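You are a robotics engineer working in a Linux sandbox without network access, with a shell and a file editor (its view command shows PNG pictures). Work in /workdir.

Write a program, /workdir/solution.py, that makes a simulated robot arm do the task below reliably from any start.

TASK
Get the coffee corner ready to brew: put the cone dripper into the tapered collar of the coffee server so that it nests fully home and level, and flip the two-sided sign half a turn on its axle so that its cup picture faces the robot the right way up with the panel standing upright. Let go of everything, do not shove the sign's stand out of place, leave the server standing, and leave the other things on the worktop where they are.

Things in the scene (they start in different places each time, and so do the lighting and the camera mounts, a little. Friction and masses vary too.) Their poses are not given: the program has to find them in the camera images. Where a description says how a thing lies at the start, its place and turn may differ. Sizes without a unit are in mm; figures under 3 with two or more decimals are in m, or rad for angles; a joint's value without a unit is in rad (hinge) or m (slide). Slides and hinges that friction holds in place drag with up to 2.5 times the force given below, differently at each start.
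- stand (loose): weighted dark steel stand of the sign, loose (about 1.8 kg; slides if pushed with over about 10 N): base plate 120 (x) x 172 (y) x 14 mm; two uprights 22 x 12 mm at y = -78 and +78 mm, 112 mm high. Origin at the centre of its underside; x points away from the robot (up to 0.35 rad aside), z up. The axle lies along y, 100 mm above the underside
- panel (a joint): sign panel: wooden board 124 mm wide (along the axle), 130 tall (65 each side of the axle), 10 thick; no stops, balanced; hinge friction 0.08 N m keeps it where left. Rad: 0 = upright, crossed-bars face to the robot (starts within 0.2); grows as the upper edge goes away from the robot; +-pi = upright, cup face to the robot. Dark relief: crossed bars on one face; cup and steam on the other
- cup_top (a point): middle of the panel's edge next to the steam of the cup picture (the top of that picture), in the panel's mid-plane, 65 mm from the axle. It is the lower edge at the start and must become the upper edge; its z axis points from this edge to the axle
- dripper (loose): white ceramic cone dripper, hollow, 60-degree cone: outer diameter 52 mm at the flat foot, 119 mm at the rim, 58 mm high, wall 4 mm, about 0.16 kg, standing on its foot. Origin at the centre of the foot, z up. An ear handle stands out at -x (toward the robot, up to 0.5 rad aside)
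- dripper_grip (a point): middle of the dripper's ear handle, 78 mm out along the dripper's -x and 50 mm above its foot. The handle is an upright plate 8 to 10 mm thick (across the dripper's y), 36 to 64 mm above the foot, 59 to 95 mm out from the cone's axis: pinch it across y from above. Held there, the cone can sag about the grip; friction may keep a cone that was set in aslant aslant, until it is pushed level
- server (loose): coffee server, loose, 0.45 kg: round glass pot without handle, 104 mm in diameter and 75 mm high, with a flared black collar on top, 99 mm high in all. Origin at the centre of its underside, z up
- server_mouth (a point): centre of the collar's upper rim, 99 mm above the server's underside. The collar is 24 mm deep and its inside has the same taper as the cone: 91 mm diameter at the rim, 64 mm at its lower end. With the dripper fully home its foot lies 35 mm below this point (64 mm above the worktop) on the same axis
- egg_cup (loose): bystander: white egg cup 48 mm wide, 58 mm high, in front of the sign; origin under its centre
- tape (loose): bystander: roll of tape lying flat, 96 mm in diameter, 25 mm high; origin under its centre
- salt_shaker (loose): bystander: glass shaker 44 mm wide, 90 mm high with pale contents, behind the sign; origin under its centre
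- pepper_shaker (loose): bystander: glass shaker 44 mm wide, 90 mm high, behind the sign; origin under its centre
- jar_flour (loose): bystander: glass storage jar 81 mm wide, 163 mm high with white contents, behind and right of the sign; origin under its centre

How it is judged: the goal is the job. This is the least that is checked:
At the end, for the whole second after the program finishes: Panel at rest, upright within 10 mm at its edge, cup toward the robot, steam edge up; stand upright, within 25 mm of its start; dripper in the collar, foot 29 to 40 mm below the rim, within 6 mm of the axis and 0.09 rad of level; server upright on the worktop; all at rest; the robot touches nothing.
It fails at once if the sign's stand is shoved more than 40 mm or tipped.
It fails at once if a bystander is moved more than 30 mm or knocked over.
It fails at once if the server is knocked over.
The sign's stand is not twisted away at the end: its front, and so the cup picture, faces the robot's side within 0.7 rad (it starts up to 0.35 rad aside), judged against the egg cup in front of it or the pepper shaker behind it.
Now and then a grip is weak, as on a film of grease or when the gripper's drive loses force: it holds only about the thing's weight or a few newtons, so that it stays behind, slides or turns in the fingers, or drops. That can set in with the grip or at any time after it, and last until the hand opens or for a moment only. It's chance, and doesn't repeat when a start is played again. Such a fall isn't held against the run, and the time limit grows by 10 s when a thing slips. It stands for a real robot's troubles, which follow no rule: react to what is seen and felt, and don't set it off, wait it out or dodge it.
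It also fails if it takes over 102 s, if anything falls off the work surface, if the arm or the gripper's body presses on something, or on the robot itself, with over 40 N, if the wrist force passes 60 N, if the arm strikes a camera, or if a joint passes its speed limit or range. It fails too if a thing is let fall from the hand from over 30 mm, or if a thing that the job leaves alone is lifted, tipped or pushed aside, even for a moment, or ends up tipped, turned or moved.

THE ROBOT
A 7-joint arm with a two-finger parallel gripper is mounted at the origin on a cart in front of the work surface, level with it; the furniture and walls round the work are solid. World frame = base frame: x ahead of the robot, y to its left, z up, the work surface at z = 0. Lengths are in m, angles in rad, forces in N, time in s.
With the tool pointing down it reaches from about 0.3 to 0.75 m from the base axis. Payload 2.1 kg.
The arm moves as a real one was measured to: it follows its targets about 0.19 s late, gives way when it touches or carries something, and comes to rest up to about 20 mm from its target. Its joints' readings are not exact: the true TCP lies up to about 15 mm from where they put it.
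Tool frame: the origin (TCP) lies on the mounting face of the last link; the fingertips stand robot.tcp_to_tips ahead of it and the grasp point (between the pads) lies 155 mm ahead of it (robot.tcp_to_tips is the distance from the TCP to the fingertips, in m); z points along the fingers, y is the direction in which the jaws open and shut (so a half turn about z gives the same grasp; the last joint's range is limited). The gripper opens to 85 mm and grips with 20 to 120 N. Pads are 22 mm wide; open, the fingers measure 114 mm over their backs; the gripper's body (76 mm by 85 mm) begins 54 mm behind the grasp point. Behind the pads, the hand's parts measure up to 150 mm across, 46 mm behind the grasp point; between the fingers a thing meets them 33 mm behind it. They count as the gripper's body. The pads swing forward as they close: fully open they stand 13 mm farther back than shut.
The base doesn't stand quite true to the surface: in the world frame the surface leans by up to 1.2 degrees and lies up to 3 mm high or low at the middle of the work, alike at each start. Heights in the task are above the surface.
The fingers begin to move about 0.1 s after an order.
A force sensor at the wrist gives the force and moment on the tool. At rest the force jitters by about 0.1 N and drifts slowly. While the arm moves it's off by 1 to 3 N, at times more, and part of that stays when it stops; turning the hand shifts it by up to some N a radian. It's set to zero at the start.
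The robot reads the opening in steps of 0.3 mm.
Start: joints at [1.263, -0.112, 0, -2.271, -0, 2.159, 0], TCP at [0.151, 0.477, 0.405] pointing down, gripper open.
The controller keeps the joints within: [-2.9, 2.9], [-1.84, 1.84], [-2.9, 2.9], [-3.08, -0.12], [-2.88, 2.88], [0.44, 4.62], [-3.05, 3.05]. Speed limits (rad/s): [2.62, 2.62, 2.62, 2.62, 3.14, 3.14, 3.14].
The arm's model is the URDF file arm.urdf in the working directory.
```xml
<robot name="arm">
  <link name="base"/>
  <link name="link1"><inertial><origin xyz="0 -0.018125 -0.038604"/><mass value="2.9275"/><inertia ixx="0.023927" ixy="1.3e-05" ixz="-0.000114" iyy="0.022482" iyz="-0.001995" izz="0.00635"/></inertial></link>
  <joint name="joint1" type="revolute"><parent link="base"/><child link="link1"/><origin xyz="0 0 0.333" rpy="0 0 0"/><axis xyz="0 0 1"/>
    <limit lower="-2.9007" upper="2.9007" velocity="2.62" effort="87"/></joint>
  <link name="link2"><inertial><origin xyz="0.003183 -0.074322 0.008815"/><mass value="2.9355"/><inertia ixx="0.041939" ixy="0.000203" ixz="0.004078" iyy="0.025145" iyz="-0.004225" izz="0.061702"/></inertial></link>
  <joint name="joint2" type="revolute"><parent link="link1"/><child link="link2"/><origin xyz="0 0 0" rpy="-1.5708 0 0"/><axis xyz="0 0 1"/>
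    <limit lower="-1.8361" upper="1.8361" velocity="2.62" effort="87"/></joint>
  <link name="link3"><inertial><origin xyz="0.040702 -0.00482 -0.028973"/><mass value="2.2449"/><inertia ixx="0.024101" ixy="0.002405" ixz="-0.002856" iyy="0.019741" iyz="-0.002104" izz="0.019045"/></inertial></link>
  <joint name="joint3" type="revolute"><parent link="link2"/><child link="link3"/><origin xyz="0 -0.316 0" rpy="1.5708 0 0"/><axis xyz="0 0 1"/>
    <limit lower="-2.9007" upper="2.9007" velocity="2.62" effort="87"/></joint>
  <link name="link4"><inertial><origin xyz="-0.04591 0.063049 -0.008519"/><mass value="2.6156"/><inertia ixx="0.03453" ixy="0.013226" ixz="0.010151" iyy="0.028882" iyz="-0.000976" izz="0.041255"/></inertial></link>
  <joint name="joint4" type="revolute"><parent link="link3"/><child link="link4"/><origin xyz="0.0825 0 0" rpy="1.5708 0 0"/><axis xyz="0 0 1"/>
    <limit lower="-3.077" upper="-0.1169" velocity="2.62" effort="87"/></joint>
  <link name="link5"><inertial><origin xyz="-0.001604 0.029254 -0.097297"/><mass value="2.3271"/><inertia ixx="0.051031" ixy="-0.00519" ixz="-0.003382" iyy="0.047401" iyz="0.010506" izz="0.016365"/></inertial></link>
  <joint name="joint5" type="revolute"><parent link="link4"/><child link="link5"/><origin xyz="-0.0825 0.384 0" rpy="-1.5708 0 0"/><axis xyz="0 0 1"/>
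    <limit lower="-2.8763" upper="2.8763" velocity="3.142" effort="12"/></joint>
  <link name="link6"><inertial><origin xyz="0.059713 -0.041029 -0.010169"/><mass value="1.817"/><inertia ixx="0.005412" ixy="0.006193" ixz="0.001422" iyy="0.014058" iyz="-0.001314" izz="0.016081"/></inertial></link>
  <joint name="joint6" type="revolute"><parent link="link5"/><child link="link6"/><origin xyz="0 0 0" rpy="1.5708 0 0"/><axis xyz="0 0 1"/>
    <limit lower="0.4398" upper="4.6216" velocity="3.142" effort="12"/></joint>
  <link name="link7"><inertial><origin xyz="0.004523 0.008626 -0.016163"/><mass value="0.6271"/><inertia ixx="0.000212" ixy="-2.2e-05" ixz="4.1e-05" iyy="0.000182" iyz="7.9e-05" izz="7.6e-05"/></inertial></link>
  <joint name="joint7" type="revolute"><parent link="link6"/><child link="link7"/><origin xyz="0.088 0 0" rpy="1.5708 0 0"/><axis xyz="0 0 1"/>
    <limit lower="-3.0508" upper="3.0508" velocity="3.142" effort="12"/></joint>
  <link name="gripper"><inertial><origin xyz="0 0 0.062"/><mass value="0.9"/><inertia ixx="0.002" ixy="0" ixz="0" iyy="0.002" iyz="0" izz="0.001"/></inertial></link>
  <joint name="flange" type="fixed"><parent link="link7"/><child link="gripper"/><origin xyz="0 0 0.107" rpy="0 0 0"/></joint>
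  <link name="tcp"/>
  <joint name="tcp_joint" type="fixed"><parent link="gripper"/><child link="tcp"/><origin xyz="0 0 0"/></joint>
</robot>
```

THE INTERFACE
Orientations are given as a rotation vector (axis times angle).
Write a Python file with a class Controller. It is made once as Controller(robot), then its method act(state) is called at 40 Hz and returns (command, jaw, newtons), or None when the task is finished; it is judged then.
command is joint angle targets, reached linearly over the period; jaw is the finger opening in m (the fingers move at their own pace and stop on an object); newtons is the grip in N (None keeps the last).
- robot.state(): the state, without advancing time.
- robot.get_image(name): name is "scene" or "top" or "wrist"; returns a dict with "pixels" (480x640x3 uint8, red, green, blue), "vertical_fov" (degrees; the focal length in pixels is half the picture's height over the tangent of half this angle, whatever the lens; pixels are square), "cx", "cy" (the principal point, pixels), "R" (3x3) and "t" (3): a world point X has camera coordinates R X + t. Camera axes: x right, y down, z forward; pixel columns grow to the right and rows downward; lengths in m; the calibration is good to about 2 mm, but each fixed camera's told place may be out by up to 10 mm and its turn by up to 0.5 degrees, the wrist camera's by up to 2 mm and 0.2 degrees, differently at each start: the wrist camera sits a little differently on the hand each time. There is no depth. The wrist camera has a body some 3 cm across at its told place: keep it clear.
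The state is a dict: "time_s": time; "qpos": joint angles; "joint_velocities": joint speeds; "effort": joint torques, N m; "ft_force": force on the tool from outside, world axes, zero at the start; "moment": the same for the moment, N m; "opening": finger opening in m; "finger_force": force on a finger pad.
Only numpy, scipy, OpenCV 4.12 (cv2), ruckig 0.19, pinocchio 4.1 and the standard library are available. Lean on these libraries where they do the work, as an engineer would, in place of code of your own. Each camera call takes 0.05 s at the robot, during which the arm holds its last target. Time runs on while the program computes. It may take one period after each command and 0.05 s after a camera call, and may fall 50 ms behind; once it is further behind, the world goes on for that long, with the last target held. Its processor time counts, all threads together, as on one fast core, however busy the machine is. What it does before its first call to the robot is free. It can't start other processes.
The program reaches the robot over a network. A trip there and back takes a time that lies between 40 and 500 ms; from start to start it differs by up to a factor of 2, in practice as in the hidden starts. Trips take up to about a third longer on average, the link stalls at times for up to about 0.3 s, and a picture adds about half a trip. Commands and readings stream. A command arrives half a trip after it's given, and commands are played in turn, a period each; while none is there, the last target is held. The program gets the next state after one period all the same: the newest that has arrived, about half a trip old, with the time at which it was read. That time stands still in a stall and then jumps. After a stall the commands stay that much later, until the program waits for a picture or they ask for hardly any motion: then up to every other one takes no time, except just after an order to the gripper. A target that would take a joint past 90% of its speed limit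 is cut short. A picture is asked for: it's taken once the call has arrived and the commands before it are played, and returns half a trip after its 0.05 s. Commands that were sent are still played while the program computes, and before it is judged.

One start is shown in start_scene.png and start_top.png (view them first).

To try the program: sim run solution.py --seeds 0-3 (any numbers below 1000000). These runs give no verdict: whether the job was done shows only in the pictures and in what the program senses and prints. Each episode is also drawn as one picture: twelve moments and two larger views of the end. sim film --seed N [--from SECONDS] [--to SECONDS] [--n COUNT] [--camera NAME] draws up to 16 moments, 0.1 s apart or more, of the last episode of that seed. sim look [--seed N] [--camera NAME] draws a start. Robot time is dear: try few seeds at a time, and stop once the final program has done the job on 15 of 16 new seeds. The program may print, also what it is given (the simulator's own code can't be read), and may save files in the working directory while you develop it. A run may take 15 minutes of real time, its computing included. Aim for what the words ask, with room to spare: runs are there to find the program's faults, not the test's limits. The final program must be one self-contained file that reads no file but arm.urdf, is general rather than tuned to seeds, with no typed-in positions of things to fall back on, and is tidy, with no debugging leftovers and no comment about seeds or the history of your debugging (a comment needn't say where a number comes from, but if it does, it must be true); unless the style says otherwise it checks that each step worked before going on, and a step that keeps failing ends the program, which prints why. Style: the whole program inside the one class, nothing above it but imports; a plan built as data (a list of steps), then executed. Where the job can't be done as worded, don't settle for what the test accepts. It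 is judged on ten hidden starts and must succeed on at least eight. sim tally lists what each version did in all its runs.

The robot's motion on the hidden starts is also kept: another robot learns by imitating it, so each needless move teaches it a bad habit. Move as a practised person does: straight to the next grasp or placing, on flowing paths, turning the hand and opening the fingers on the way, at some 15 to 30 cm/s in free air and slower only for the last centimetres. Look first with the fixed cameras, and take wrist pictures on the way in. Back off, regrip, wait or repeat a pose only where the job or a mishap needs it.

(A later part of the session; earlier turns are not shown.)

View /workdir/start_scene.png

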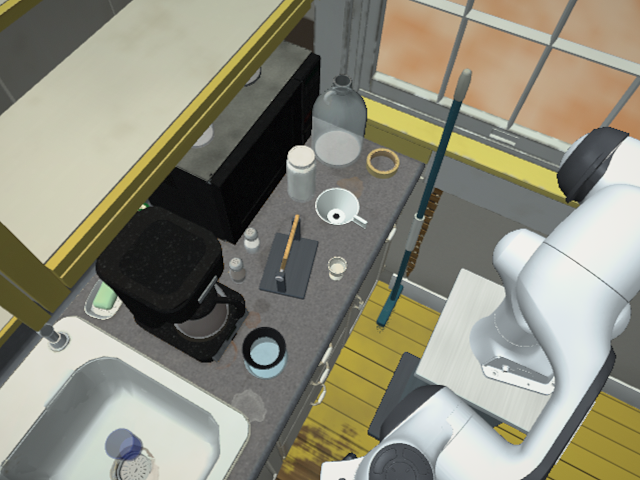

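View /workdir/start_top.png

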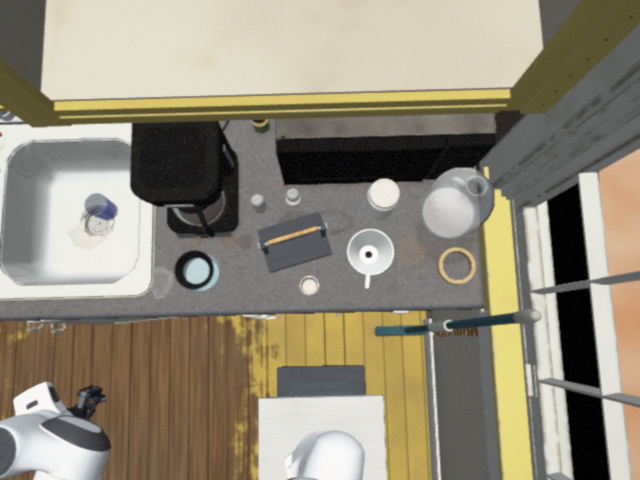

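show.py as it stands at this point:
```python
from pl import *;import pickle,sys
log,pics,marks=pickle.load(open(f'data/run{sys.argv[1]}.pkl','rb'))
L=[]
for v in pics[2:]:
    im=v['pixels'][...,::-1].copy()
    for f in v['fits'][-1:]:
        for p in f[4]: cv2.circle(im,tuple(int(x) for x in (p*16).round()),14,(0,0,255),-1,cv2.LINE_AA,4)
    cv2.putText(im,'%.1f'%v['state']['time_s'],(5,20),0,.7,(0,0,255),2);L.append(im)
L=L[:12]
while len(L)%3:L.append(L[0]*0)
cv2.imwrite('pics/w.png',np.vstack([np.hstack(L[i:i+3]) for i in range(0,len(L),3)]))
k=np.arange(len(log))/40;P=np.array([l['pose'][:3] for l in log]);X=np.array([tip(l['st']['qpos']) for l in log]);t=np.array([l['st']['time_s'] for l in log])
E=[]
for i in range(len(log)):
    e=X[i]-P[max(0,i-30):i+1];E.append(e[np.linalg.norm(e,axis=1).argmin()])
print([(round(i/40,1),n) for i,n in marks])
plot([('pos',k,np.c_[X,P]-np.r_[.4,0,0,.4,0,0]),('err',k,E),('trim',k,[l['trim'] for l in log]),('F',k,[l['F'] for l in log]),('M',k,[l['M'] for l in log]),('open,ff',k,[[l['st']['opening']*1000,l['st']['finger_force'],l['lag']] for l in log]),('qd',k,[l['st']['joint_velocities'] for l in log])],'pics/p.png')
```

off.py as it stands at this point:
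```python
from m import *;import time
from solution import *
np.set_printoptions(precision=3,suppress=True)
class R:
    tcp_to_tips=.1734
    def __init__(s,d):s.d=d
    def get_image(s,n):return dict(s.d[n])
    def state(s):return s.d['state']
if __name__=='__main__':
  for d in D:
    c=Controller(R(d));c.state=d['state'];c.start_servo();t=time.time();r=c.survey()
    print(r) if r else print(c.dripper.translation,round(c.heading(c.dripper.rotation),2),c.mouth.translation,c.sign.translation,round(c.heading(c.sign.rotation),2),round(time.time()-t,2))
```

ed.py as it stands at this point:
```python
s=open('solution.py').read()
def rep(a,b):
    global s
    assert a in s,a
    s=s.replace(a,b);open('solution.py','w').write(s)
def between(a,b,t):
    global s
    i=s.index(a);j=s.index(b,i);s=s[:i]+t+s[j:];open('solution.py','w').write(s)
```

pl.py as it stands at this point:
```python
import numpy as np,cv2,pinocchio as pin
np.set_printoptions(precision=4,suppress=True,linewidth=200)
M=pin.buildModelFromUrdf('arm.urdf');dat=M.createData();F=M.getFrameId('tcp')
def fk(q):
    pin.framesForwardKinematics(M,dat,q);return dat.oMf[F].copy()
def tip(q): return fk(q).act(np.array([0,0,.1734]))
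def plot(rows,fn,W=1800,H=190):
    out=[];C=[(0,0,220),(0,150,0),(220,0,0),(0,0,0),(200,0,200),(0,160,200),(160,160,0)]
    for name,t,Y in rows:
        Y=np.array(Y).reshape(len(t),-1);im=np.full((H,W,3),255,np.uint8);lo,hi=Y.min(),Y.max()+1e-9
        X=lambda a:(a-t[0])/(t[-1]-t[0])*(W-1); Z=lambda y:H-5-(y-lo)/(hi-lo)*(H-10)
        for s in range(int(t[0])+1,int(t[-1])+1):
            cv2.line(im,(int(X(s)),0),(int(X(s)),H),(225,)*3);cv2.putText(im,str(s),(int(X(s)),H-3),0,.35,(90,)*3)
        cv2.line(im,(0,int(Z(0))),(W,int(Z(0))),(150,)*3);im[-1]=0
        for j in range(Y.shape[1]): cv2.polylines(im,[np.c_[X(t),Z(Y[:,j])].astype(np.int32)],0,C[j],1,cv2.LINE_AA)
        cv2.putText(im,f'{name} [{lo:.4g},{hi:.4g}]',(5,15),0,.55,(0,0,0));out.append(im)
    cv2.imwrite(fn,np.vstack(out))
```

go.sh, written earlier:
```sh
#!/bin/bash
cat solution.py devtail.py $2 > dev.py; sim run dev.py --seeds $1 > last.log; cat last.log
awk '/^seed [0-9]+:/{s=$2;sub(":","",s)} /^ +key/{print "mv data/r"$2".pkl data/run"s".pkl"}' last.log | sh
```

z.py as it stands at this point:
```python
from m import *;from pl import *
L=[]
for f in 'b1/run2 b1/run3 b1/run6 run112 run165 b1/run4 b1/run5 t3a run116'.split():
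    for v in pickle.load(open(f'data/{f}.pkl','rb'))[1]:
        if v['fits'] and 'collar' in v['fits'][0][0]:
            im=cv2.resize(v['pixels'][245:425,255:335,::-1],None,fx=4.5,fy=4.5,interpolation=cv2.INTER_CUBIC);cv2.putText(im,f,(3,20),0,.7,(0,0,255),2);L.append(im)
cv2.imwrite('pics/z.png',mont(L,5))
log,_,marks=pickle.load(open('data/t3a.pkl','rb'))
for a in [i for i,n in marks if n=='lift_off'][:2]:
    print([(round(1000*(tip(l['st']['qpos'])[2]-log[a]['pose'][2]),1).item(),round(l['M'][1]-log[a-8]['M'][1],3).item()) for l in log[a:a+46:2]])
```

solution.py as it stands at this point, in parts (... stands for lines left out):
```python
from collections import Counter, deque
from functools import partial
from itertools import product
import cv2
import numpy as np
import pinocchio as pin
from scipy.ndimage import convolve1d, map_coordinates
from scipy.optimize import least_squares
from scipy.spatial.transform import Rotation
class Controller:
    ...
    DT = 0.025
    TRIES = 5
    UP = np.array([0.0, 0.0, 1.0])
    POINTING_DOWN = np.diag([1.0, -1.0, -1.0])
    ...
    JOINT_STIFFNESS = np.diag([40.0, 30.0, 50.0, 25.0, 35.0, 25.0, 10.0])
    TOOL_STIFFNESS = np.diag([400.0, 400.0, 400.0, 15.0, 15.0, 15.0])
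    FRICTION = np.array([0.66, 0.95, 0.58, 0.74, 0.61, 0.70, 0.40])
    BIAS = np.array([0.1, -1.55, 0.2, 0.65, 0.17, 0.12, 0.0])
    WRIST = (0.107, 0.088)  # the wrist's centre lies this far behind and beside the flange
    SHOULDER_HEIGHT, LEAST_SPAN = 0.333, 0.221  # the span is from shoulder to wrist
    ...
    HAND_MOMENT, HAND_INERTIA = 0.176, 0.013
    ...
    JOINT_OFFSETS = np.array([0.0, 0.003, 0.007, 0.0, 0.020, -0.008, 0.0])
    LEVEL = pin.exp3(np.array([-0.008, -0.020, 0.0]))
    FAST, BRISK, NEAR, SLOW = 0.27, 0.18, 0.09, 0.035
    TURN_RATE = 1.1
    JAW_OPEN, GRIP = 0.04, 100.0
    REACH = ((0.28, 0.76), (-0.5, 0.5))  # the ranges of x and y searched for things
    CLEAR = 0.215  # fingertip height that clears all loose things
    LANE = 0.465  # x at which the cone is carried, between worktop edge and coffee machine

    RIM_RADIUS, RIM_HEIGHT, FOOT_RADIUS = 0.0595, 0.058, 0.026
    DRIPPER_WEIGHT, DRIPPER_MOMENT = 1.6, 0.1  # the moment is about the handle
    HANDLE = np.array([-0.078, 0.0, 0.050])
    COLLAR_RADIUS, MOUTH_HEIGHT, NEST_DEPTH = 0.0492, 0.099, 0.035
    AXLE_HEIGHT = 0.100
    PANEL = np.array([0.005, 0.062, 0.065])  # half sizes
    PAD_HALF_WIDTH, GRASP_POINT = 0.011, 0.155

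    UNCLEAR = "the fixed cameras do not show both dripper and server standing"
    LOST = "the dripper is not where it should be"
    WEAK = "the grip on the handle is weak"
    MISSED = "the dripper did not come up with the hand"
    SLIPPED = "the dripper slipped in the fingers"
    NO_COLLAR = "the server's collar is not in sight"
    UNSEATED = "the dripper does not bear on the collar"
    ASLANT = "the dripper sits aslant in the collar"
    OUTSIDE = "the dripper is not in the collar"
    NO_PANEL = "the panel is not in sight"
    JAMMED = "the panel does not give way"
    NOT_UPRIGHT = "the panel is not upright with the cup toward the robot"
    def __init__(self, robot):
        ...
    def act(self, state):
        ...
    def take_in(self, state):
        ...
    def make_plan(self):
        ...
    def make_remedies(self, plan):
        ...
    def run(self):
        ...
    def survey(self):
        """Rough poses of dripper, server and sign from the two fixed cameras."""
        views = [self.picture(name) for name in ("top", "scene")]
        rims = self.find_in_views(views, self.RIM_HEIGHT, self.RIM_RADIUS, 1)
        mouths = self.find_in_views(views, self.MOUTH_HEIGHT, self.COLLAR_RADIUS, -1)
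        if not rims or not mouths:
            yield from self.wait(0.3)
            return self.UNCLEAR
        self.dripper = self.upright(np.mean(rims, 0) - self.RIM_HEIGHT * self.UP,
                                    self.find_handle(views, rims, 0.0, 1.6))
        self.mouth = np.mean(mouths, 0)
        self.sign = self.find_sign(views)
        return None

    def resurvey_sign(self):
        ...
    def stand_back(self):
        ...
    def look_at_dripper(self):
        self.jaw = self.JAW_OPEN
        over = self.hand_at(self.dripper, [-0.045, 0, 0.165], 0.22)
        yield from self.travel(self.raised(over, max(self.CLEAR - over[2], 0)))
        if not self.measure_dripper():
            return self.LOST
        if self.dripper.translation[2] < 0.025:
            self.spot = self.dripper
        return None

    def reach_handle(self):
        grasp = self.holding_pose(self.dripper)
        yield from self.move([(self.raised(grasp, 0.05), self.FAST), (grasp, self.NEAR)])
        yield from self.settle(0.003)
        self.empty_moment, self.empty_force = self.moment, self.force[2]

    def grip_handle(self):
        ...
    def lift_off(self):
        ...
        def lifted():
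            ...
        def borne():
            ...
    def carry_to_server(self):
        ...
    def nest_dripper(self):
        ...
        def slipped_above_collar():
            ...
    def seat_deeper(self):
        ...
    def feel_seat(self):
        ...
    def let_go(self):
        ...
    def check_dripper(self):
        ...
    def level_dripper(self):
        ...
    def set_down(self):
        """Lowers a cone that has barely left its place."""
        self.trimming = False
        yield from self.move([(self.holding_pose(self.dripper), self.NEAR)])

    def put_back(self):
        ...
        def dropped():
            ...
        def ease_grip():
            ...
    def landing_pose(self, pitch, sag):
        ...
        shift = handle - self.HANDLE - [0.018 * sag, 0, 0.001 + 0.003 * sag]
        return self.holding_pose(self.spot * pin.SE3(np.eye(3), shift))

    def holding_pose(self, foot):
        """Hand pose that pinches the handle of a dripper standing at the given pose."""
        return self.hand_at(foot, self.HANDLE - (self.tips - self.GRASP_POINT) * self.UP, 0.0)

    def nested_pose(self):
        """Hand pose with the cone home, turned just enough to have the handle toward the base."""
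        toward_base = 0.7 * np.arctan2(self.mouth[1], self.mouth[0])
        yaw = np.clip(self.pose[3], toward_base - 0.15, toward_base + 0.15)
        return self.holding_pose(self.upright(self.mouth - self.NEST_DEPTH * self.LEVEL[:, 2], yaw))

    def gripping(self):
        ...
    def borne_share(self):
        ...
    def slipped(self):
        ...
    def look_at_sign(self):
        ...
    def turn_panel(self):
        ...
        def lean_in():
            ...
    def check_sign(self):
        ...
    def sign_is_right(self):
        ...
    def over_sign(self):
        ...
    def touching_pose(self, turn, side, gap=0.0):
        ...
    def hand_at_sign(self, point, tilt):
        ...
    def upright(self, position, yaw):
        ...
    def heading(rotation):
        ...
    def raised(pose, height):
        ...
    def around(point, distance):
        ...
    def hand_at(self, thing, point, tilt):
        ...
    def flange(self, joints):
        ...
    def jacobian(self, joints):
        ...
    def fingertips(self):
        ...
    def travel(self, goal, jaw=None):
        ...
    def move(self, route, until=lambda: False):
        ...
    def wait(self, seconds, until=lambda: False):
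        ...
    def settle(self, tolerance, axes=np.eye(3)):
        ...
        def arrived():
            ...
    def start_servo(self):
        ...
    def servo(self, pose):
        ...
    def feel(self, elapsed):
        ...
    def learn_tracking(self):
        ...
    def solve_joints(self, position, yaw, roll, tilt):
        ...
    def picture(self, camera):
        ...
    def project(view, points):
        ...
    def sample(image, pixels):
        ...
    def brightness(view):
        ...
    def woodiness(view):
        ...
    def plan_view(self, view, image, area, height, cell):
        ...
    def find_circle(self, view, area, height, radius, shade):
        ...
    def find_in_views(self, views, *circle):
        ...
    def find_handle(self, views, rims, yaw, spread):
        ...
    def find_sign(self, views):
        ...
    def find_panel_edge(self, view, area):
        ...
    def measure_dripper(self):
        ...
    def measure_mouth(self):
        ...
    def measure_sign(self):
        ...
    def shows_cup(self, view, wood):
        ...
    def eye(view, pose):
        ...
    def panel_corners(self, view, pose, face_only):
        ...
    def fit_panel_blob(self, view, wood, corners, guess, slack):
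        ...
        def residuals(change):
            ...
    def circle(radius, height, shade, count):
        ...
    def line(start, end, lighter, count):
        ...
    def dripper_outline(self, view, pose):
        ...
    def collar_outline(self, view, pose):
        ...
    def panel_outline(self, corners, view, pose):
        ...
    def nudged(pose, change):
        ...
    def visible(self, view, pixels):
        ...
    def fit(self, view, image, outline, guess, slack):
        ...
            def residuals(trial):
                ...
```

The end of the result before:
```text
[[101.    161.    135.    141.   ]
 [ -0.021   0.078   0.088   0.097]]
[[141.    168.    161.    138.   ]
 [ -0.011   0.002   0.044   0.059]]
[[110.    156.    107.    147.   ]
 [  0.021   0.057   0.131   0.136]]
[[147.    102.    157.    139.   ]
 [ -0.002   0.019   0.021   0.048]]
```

```bash
cd /workdir; ./go.sh 101,141,147 | cut -c1-150; python3 show.py 101; cp pics/p.png pics/p4.png; cp pics/w.png pics/w7.png; python3 show.py 141
```

View /workdir/pics/w7.png

View /workdir/pics/p4.png

View /workdir/pics/p.png

```text
seed 101: ran (23.83 s, 0.21 s of it while the program computed)
  peaks : {'wrist_N': 5.08, 'joint_speed': 0.35}
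    0.7 survey [ 0.577 -0.141  0.   ] 0.30 [0.466 0.339 0.099] [0.484 0.076 0.1  ] 0.05
    3.6 look_at_sign turn 0.087 cup False [panel [0.4947 0.0747 0.0963] 0.99]
    10.0 check_sign turn 0.005 cup True [panel [0.4942 0.0747 0.0963] 1.00]
    11.7 look_at_dripper  [dripper [ 0.5807 -0.1427 -0.0001] 0.99]
    15.5 lift_off M 0.209
    18.4 carry_to_server minM 0.216 [collar [0.4684 0.3406 0.0949] 1.00]
    22.4 look_at_dripper  [dripper [0.4704 0.3411 0.0574] 0.99]
    22.4 check_dripper rel [ 0.0006 -0.0004 -0.035 ] slant [0.0029 0.0026] [dripper [0.4704 0.3411 0.0574] 0.99]
    Done: the dripper is nested and the sign shows the cup
seed 141: ran (25.05 s, 0.3 s of it while the program computed)
  peaks : {'wrist_N': 4.02, 'joint_speed': 0.37}
    0.9 survey [ 0.526 -0.199  0.   ] -0.30 [0.479 0.347 0.099] [ 0.4645 -0.026   0.1   ] -0.20
    4.2 look_at_sign turn -0.024 cup False [panel [ 0.471  -0.0298  0.092 ] 0.92] [panel [ 0.4702 -0.0296  0.1004] 1.00]
    10.9 check_sign turn -0.017 cup True [panel [ 0.4706 -0.0298  0.0912] 0.91] [panel [ 0.47   -0.0297  0.1001] 1.00]
    12.7 look_at_dripper  [dripper [ 0.5315 -0.2027  0.0004] 0.92]
    16.3 lift_off M 0.108
    19.2 carry_to_server minM 0.084 [collar [0.4843 0.3511 0.096 ] 1.00]
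    23.6 look_at_dripper  [dripper [0.4858 0.351  0.0597] 0.97]
    23.6 check_dripper rel [ 0.0008 -0.0002 -0.035 ] slant [-0.0036 -0.0032] [dripper [0.4858 0.351  0.0597] 0.97]
    Done: the dripper is nested and the sign shows the cup
seed 147: ran (24.1 s, 0.19 s of it while the program computed)
  peaks : {'wrist_N': 3.92, 'joint_speed': 0.38}
    0.9 survey [0.481 0.342 0.   ] 0.20 [ 0.523 -0.194  0.099] [ 0.4525 -0.029   0.1   ] 0.05
    3.2 look_at_dripper  [dripper [ 0.4863  0.3547 -0.0088] 0.99]
    6.8 lift_off M 0.102
    10.0 carry_to_server minM 0.080 [collar [ 0.5262 -0.1856  0.0975] 0.99]
    14.2 look_at_dripper  [dripper [ 0.5275 -0.1861  0.0629] 0.98]
    14.2 check_dripper rel [ 0.0008 -0.0003 -0.035 ] slant [-0.0027  0.0003] [dripper [ 0.5275 -0.1861  0.0629] 0.98]
    15.9 look_at_sign turn -0.106 cup False [panel [ 0.4518 -0.0229  0.0937] 0.99]
    22.6 check_sign turn 0.034 cup True [panel [ 0.4519 -0.0226  0.094 ] 1.00]
    Done: the dripper is nested and the sign shows the cup
3 run
[(0.0, 'survey'), (0.0, 'look_at_sign'), (2.4, 'turn_panel'), (6.6, 'check_sign'), (8.2, 'look_at_dripper'), (9.5, 'reach_handle'), (11.8, 'grip_handle'), (12.4, 'lift_off'), (13.3, 'carry_to_server'), (15.7, 'nest_dripper'), (18.1, 'let_go'), (18.3, 'check_dripper'), (18.3, 'look_at_dripper')]
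[(0.0, 'survey'), (0.0, 'look_at_sign'), (2.6, 'turn_panel'), (7.2, 'check_sign'), (8.7, 'look_at_dripper'), (9.8, 'reach_handle'), (11.6, 'grip_handle'), (12.3, 'lift_off'), (13.3, 'carry_to_server'), (15.8, 'nest_dripper'), (18.2, 'let_go'), (18.4, 'check_dripper'), (18.4, 'look_at_dripper')]
```

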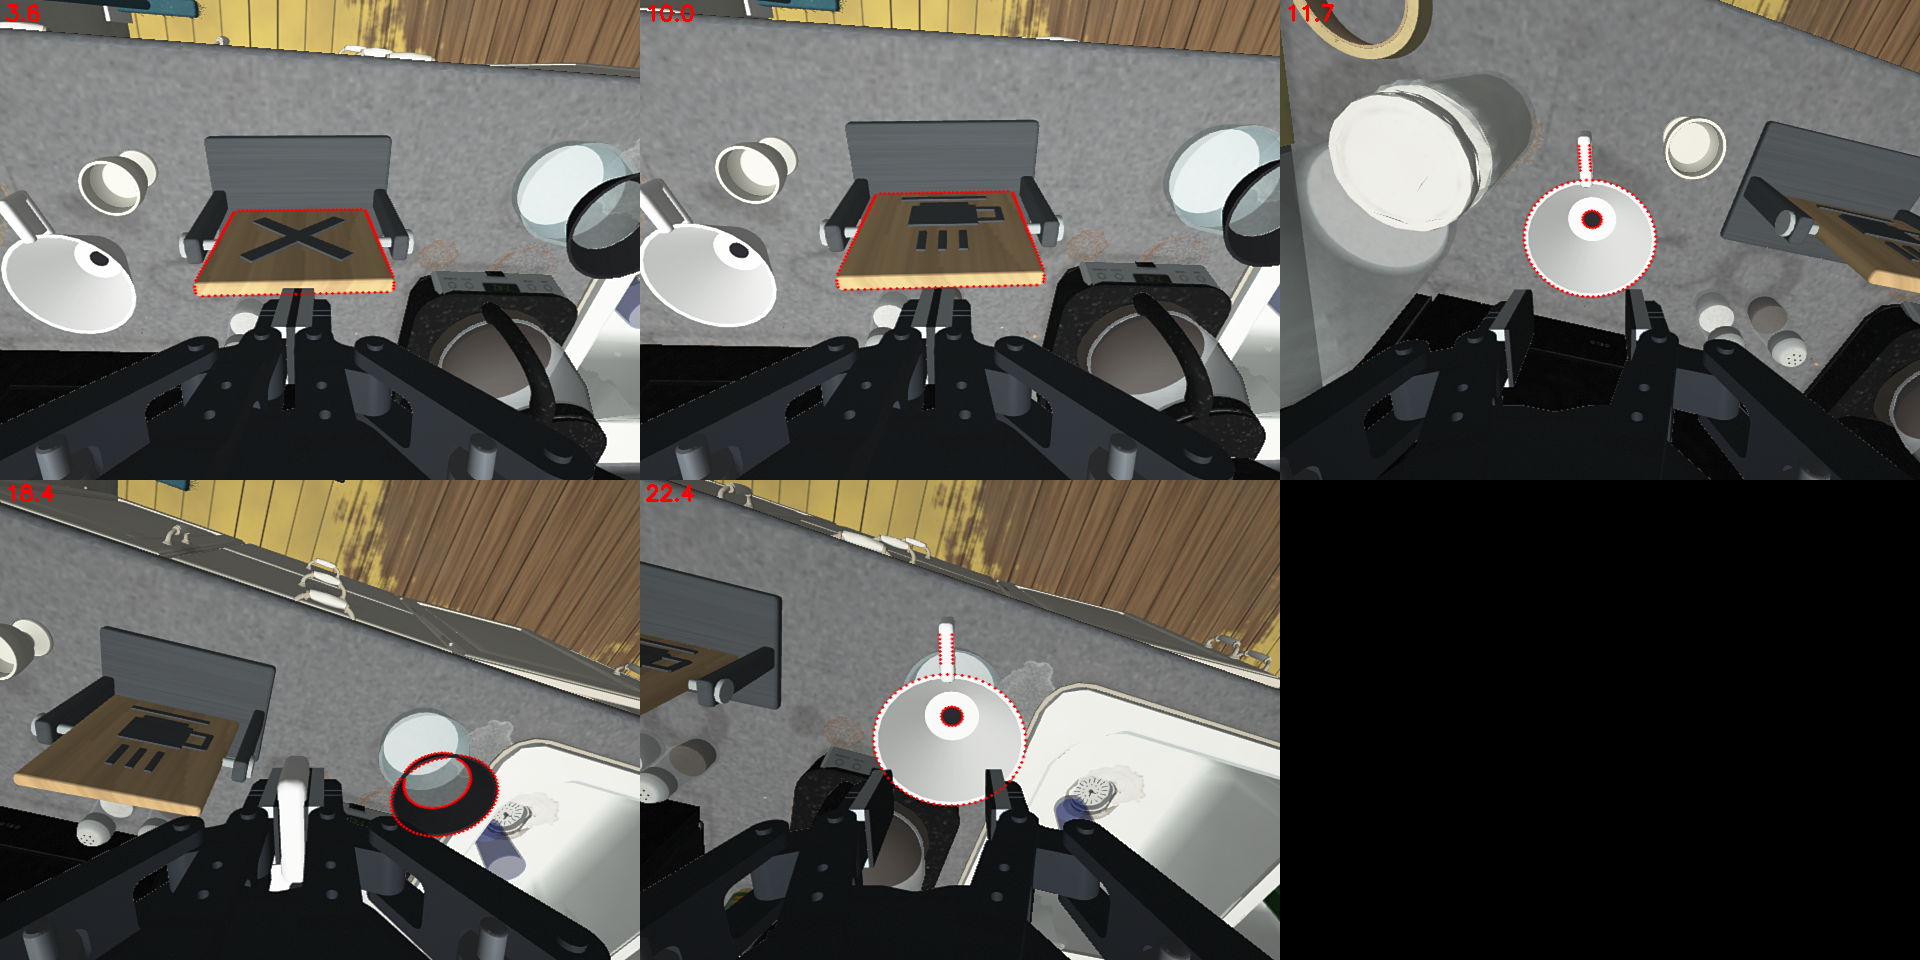

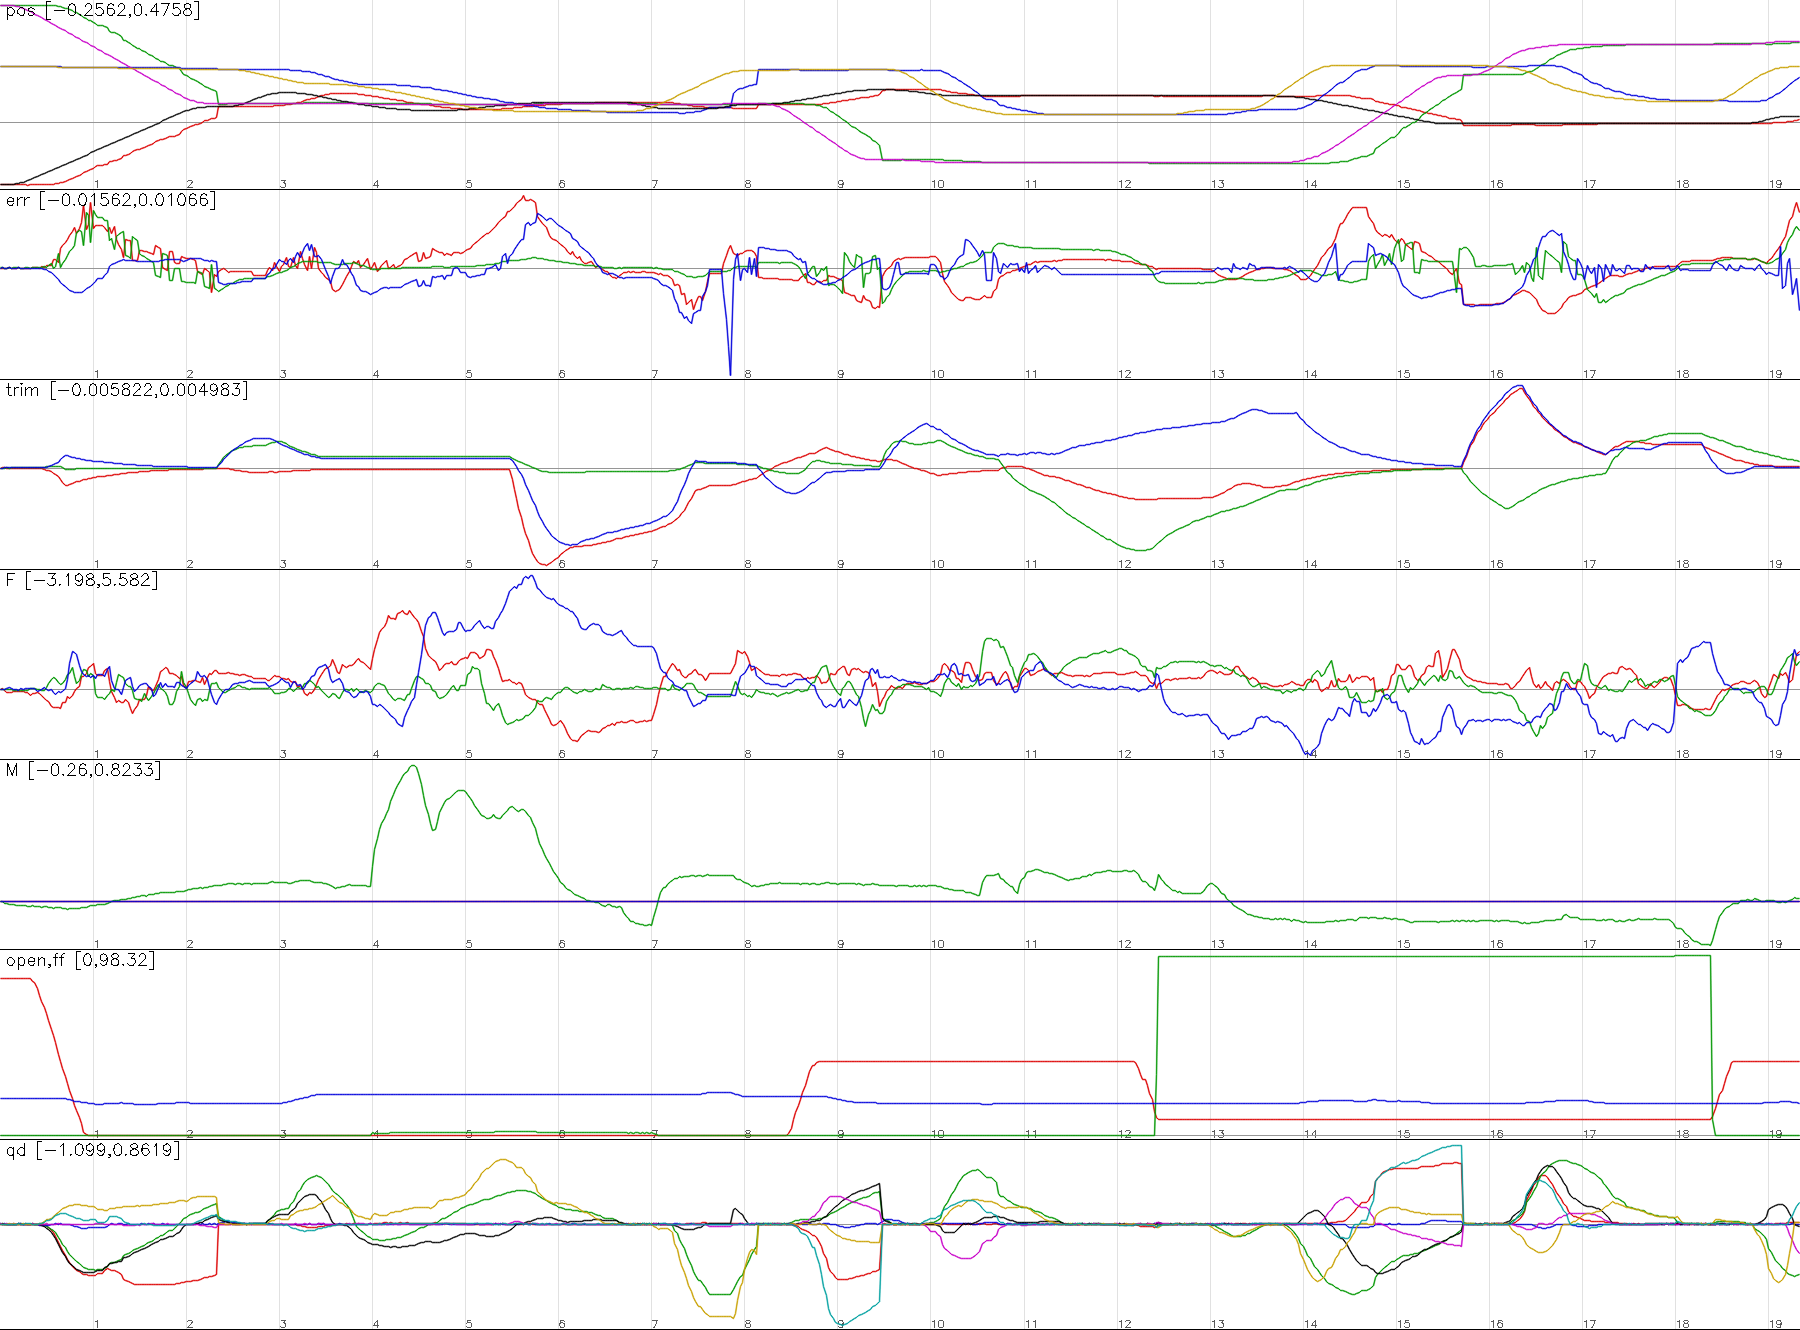

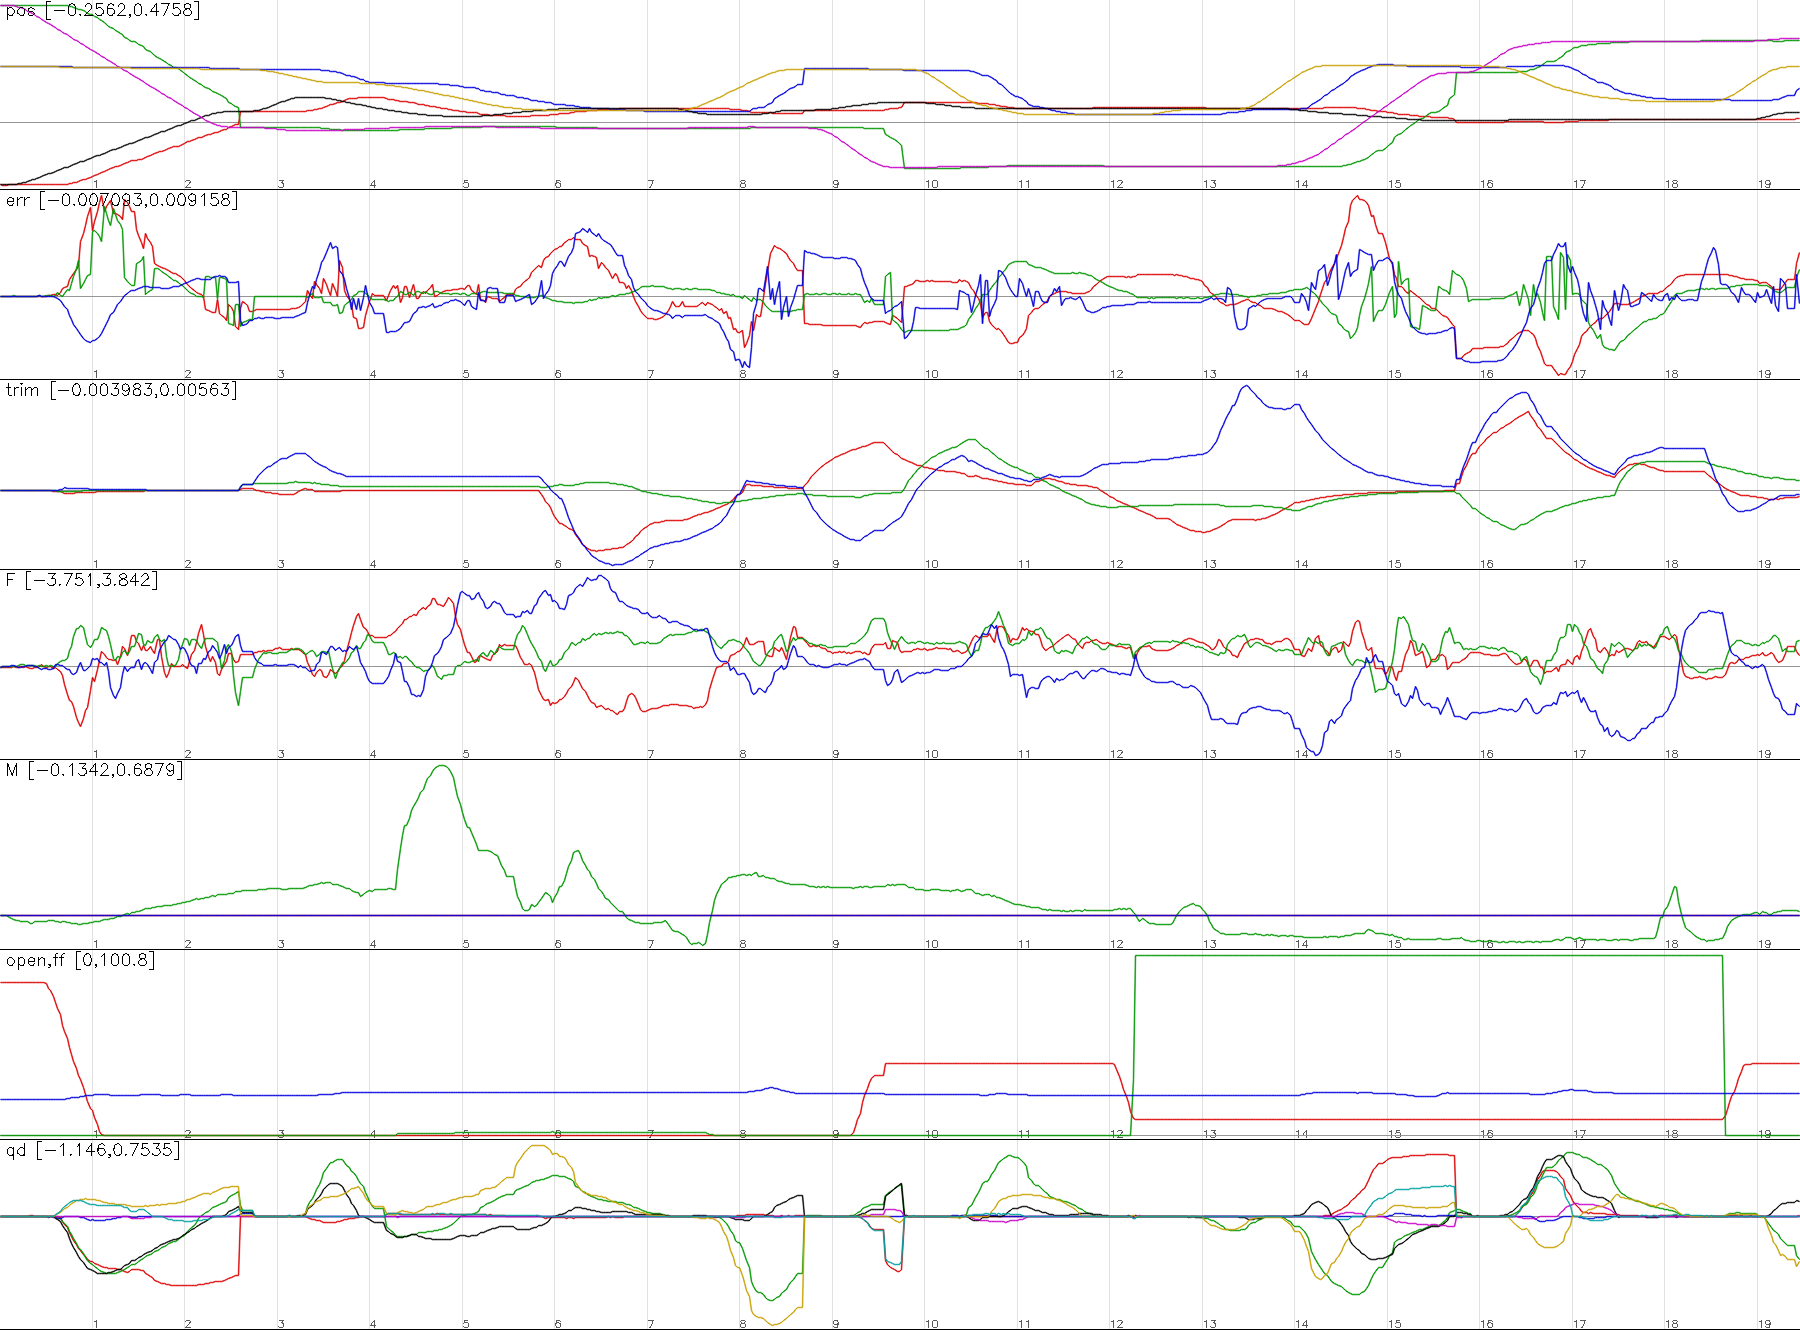

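```bash
cd /workdir; cp data/run101.pkl data/run141.pkl data/run147.pkl data/b3; cat > z.py <<'E'
from off import *;import glob
c=Controller(None);c.tips=.1734
for r in(.034,.036,.038,.04):
    O=[]
    for f in glob.glob('data/b?/*.pkl'):
        P=pickle.load(open(f,'rb'))[1];a,s=c.find_circle(P[0],c.REACH,.163,r,1);b,t=c.find_circle(P[1],c.around(a,.11),.163,r,1);O.append([s,t,np.linalg.norm(a-b)])
    O=np.array(O);print(r,O.min(0),np.median(O,0),np.sort(O[:,2])[-4:])
P=pickle.load(open('data/run101.pkl','rb'))[1];v=P[4];c.state=v['state'];T=pin.SE3(v['fits'][0][2])
rim=c.find_in_views(P[:2],.058,.0595,1)
for r in(.034,.036,.038):
    j=c.find_in_views(P[:2],.163,r,1);w,s=c.find_circle(v,c.around(j[0],.08),.163,r,1);print(r,[T.rotation.T@(a-b) for a,b in zip(j,rim)],T.actInv(w),s)
E
python3 z.py
```

```text
0.034 [0.65  0.319 0.002] [0.742 0.763 0.013] [0.02  0.024 0.055 0.068]
0.036 [0.553 0.572 0.003] [0.712 0.713 0.013] [0.017 0.018 0.019 0.024]
0.038 [0.628 0.398 0.006] [0.722 0.505 0.016] [0.029 0.029 0.03  0.038]
0.04 [0.663 0.395 0.004] [0.733 0.473 0.022] [0.029 0.029 0.034 0.036]
0.034 [array([-0.099, -0.085,  0.106]), array([-0.099, -0.087,  0.106])] [-0.101 -0.088  0.164] 0.5694603241662495
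0.036 [array([-0.101, -0.086,  0.106]), array([-0.099, -0.087,  0.106])] [-0.101 -0.088  0.164] 0.5740915598754177
0.038 [array([-0.103, -0.079,  0.106]), array([-0.1  , -0.089,  0.105])] [-0.078 -0.108  0.163] 0.47660290717778475
```

```bash
cd /workdir; python3 - <<'E'
from ed import *
rep("        self.sign = self.find_sign(views)\n",'''        self.sign = self.find_sign(views)
        lids = self.find_in_views(views, self.JAR_HEIGHT, self.JAR_LID_RADIUS, 1)
        self.dripper_to_jar = lids[0] - rims[0] if lids else None
''')
rep("    AXLE_HEIGHT =","    JAR_LID_RADIUS, JAR_HEIGHT = 0.036, 0.163\n    AXLE_HEIGHT =")
rep("        grasp = self.holding_pose(self.dripper)\n","        grasp = self.grasp_pose()\n")
rep("[(self.holding_pose(self.dripper), self.NEAR)]","[(self.grasp_pose(), self.NEAR)]")
rep("    def nested_pose",'''    def grasp_pose(self):
        """The holding pose, rolled aside if a knuckle would otherwise meet the tall jar."""
        pose = self.holding_pose(self.dripper)
        if self.dripper is self.spot and self.dripper_to_jar is not None:
            ahead, aside, _ = self.dripper.rotation.T @ self.dripper_to_jar - self.HANDLE
            overlap = 0.11 - abs(aside)
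            if abs(ahead) < 0.055 and 0 < overlap < 0.06:
                pose[4] += np.sign(aside) * min(overlap / 0.085, 0.35)
        return pose

    def nested_pose''')
rep("        self.mouth = np.mean(mouths, 0)\n","        self.spot = self.dripper\n        self.mouth = np.mean(mouths, 0)\n")
E
./go.sh 101 | cut -c1-150; cat > z.py <<'E'
from pl import *;import pickle
rows=[]
for f in('b3/run101','run101'):
    log,_,m=pickle.load(open(f'data/{f}.pkl','rb'));m={n:i for i,n in m};L=log[m['reach_handle']:m['nest_dripper']];k=np.arange(len(L))/40
    rows+=[('Mtool',k,[fk(l['st']['qpos']).rotation.T@(l['st']['moment']-1.35*np.cross(fk(l['st']['qpos']).rotation[:,2],[0,0,-1])) for l in L]),('F',k,[l['F'] for l in L]),('z,open',k,[[tip(l['st']['qpos'])[2],l['st']['opening']] for l in L])]
plot(rows,'pics/p.png',W=1300,H=160)
E
python3 z.py; . t.sh;  t 8 "'carry_to_server',35,6,.0019,True" | cut -c1-150
```

View /workdir/pics/p.png

```text
seed 101: ran (23.52 s, 0.18 s of it while the program computed)
  peaks : {'wrist_N': 5.07, 'joint_speed': 0.5}
    0.7 survey [ 0.577 -0.141  0.   ] 0.30 [0.466 0.339 0.099] [0.484 0.076 0.1  ] 0.05
    3.6 look_at_sign turn 0.087 cup False [panel [0.4947 0.0748 0.0963] 0.98]
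    10.0 check_sign turn 0.004 cup True [panel [0.4942 0.0746 0.0963] 1.00]
    11.7 look_at_dripper  [dripper [ 0.5806 -0.1427  0.    ] 0.99]
    15.1 lift_off M 0.107
    17.9 carry_to_server minM 0.101 [collar [0.4686 0.3409 0.0945] 1.00]
    22.1 look_at_dripper  [dripper [0.4697 0.3401 0.0572] 0.99]
    22.1 check_dripper rel [ 0.0009 -0.0005 -0.035 ] slant [-0.0043  0.005 ] [dripper [0.4697 0.3401 0.0572] 0.99]
    Done: the dripper is nested and the sign shows the cup
1 run
seed 8: ran (21.35 s, 0.38 s of it while the program computed)
  peaks : {'wrist_N': 3.19, 'joint_speed': 0.3}
    0.7 survey [0.449 0.212 0.   ] -0.84 [ 0.501 -0.215  0.099] [ 0.559 -0.017  0.1  ] 0.20
    3.7 look_at_dripper  [dripper [ 0.4496  0.2191 -0.006 ] 0.99]
    6.5 lift_off M -0.090
    lift_off: the grip on the handle is weak
    7.0 set_down 
    8.2 lift_off M 0.014
    lift_off: the grip on the handle is weak
    8.7 set_down 
    10.5 lift_off M 0.100
    TAMPER
    12.0 carry_to_server minM 0.006
    carry_to_server: the dripper slipped in the fingers
    12.2 put_back 
    put_back: the dripper is not where it should be
    14.5 stand_back 
    15.7 survey 
    survey: the fixed cameras do not show both dripper and server standing
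    16.7 survey 
    survey: the fixed cameras do not show both dripper and server standing
    17.8 survey 
    survey: the fixed cameras do not show both dripper and server standing
    18.9 survey 
    survey: the fixed cameras do not show both dripper and server standing
    19.8 survey 
    Stopped: survey keeps failing: the fixed cameras do not show both dripper and server standing
1 run
```

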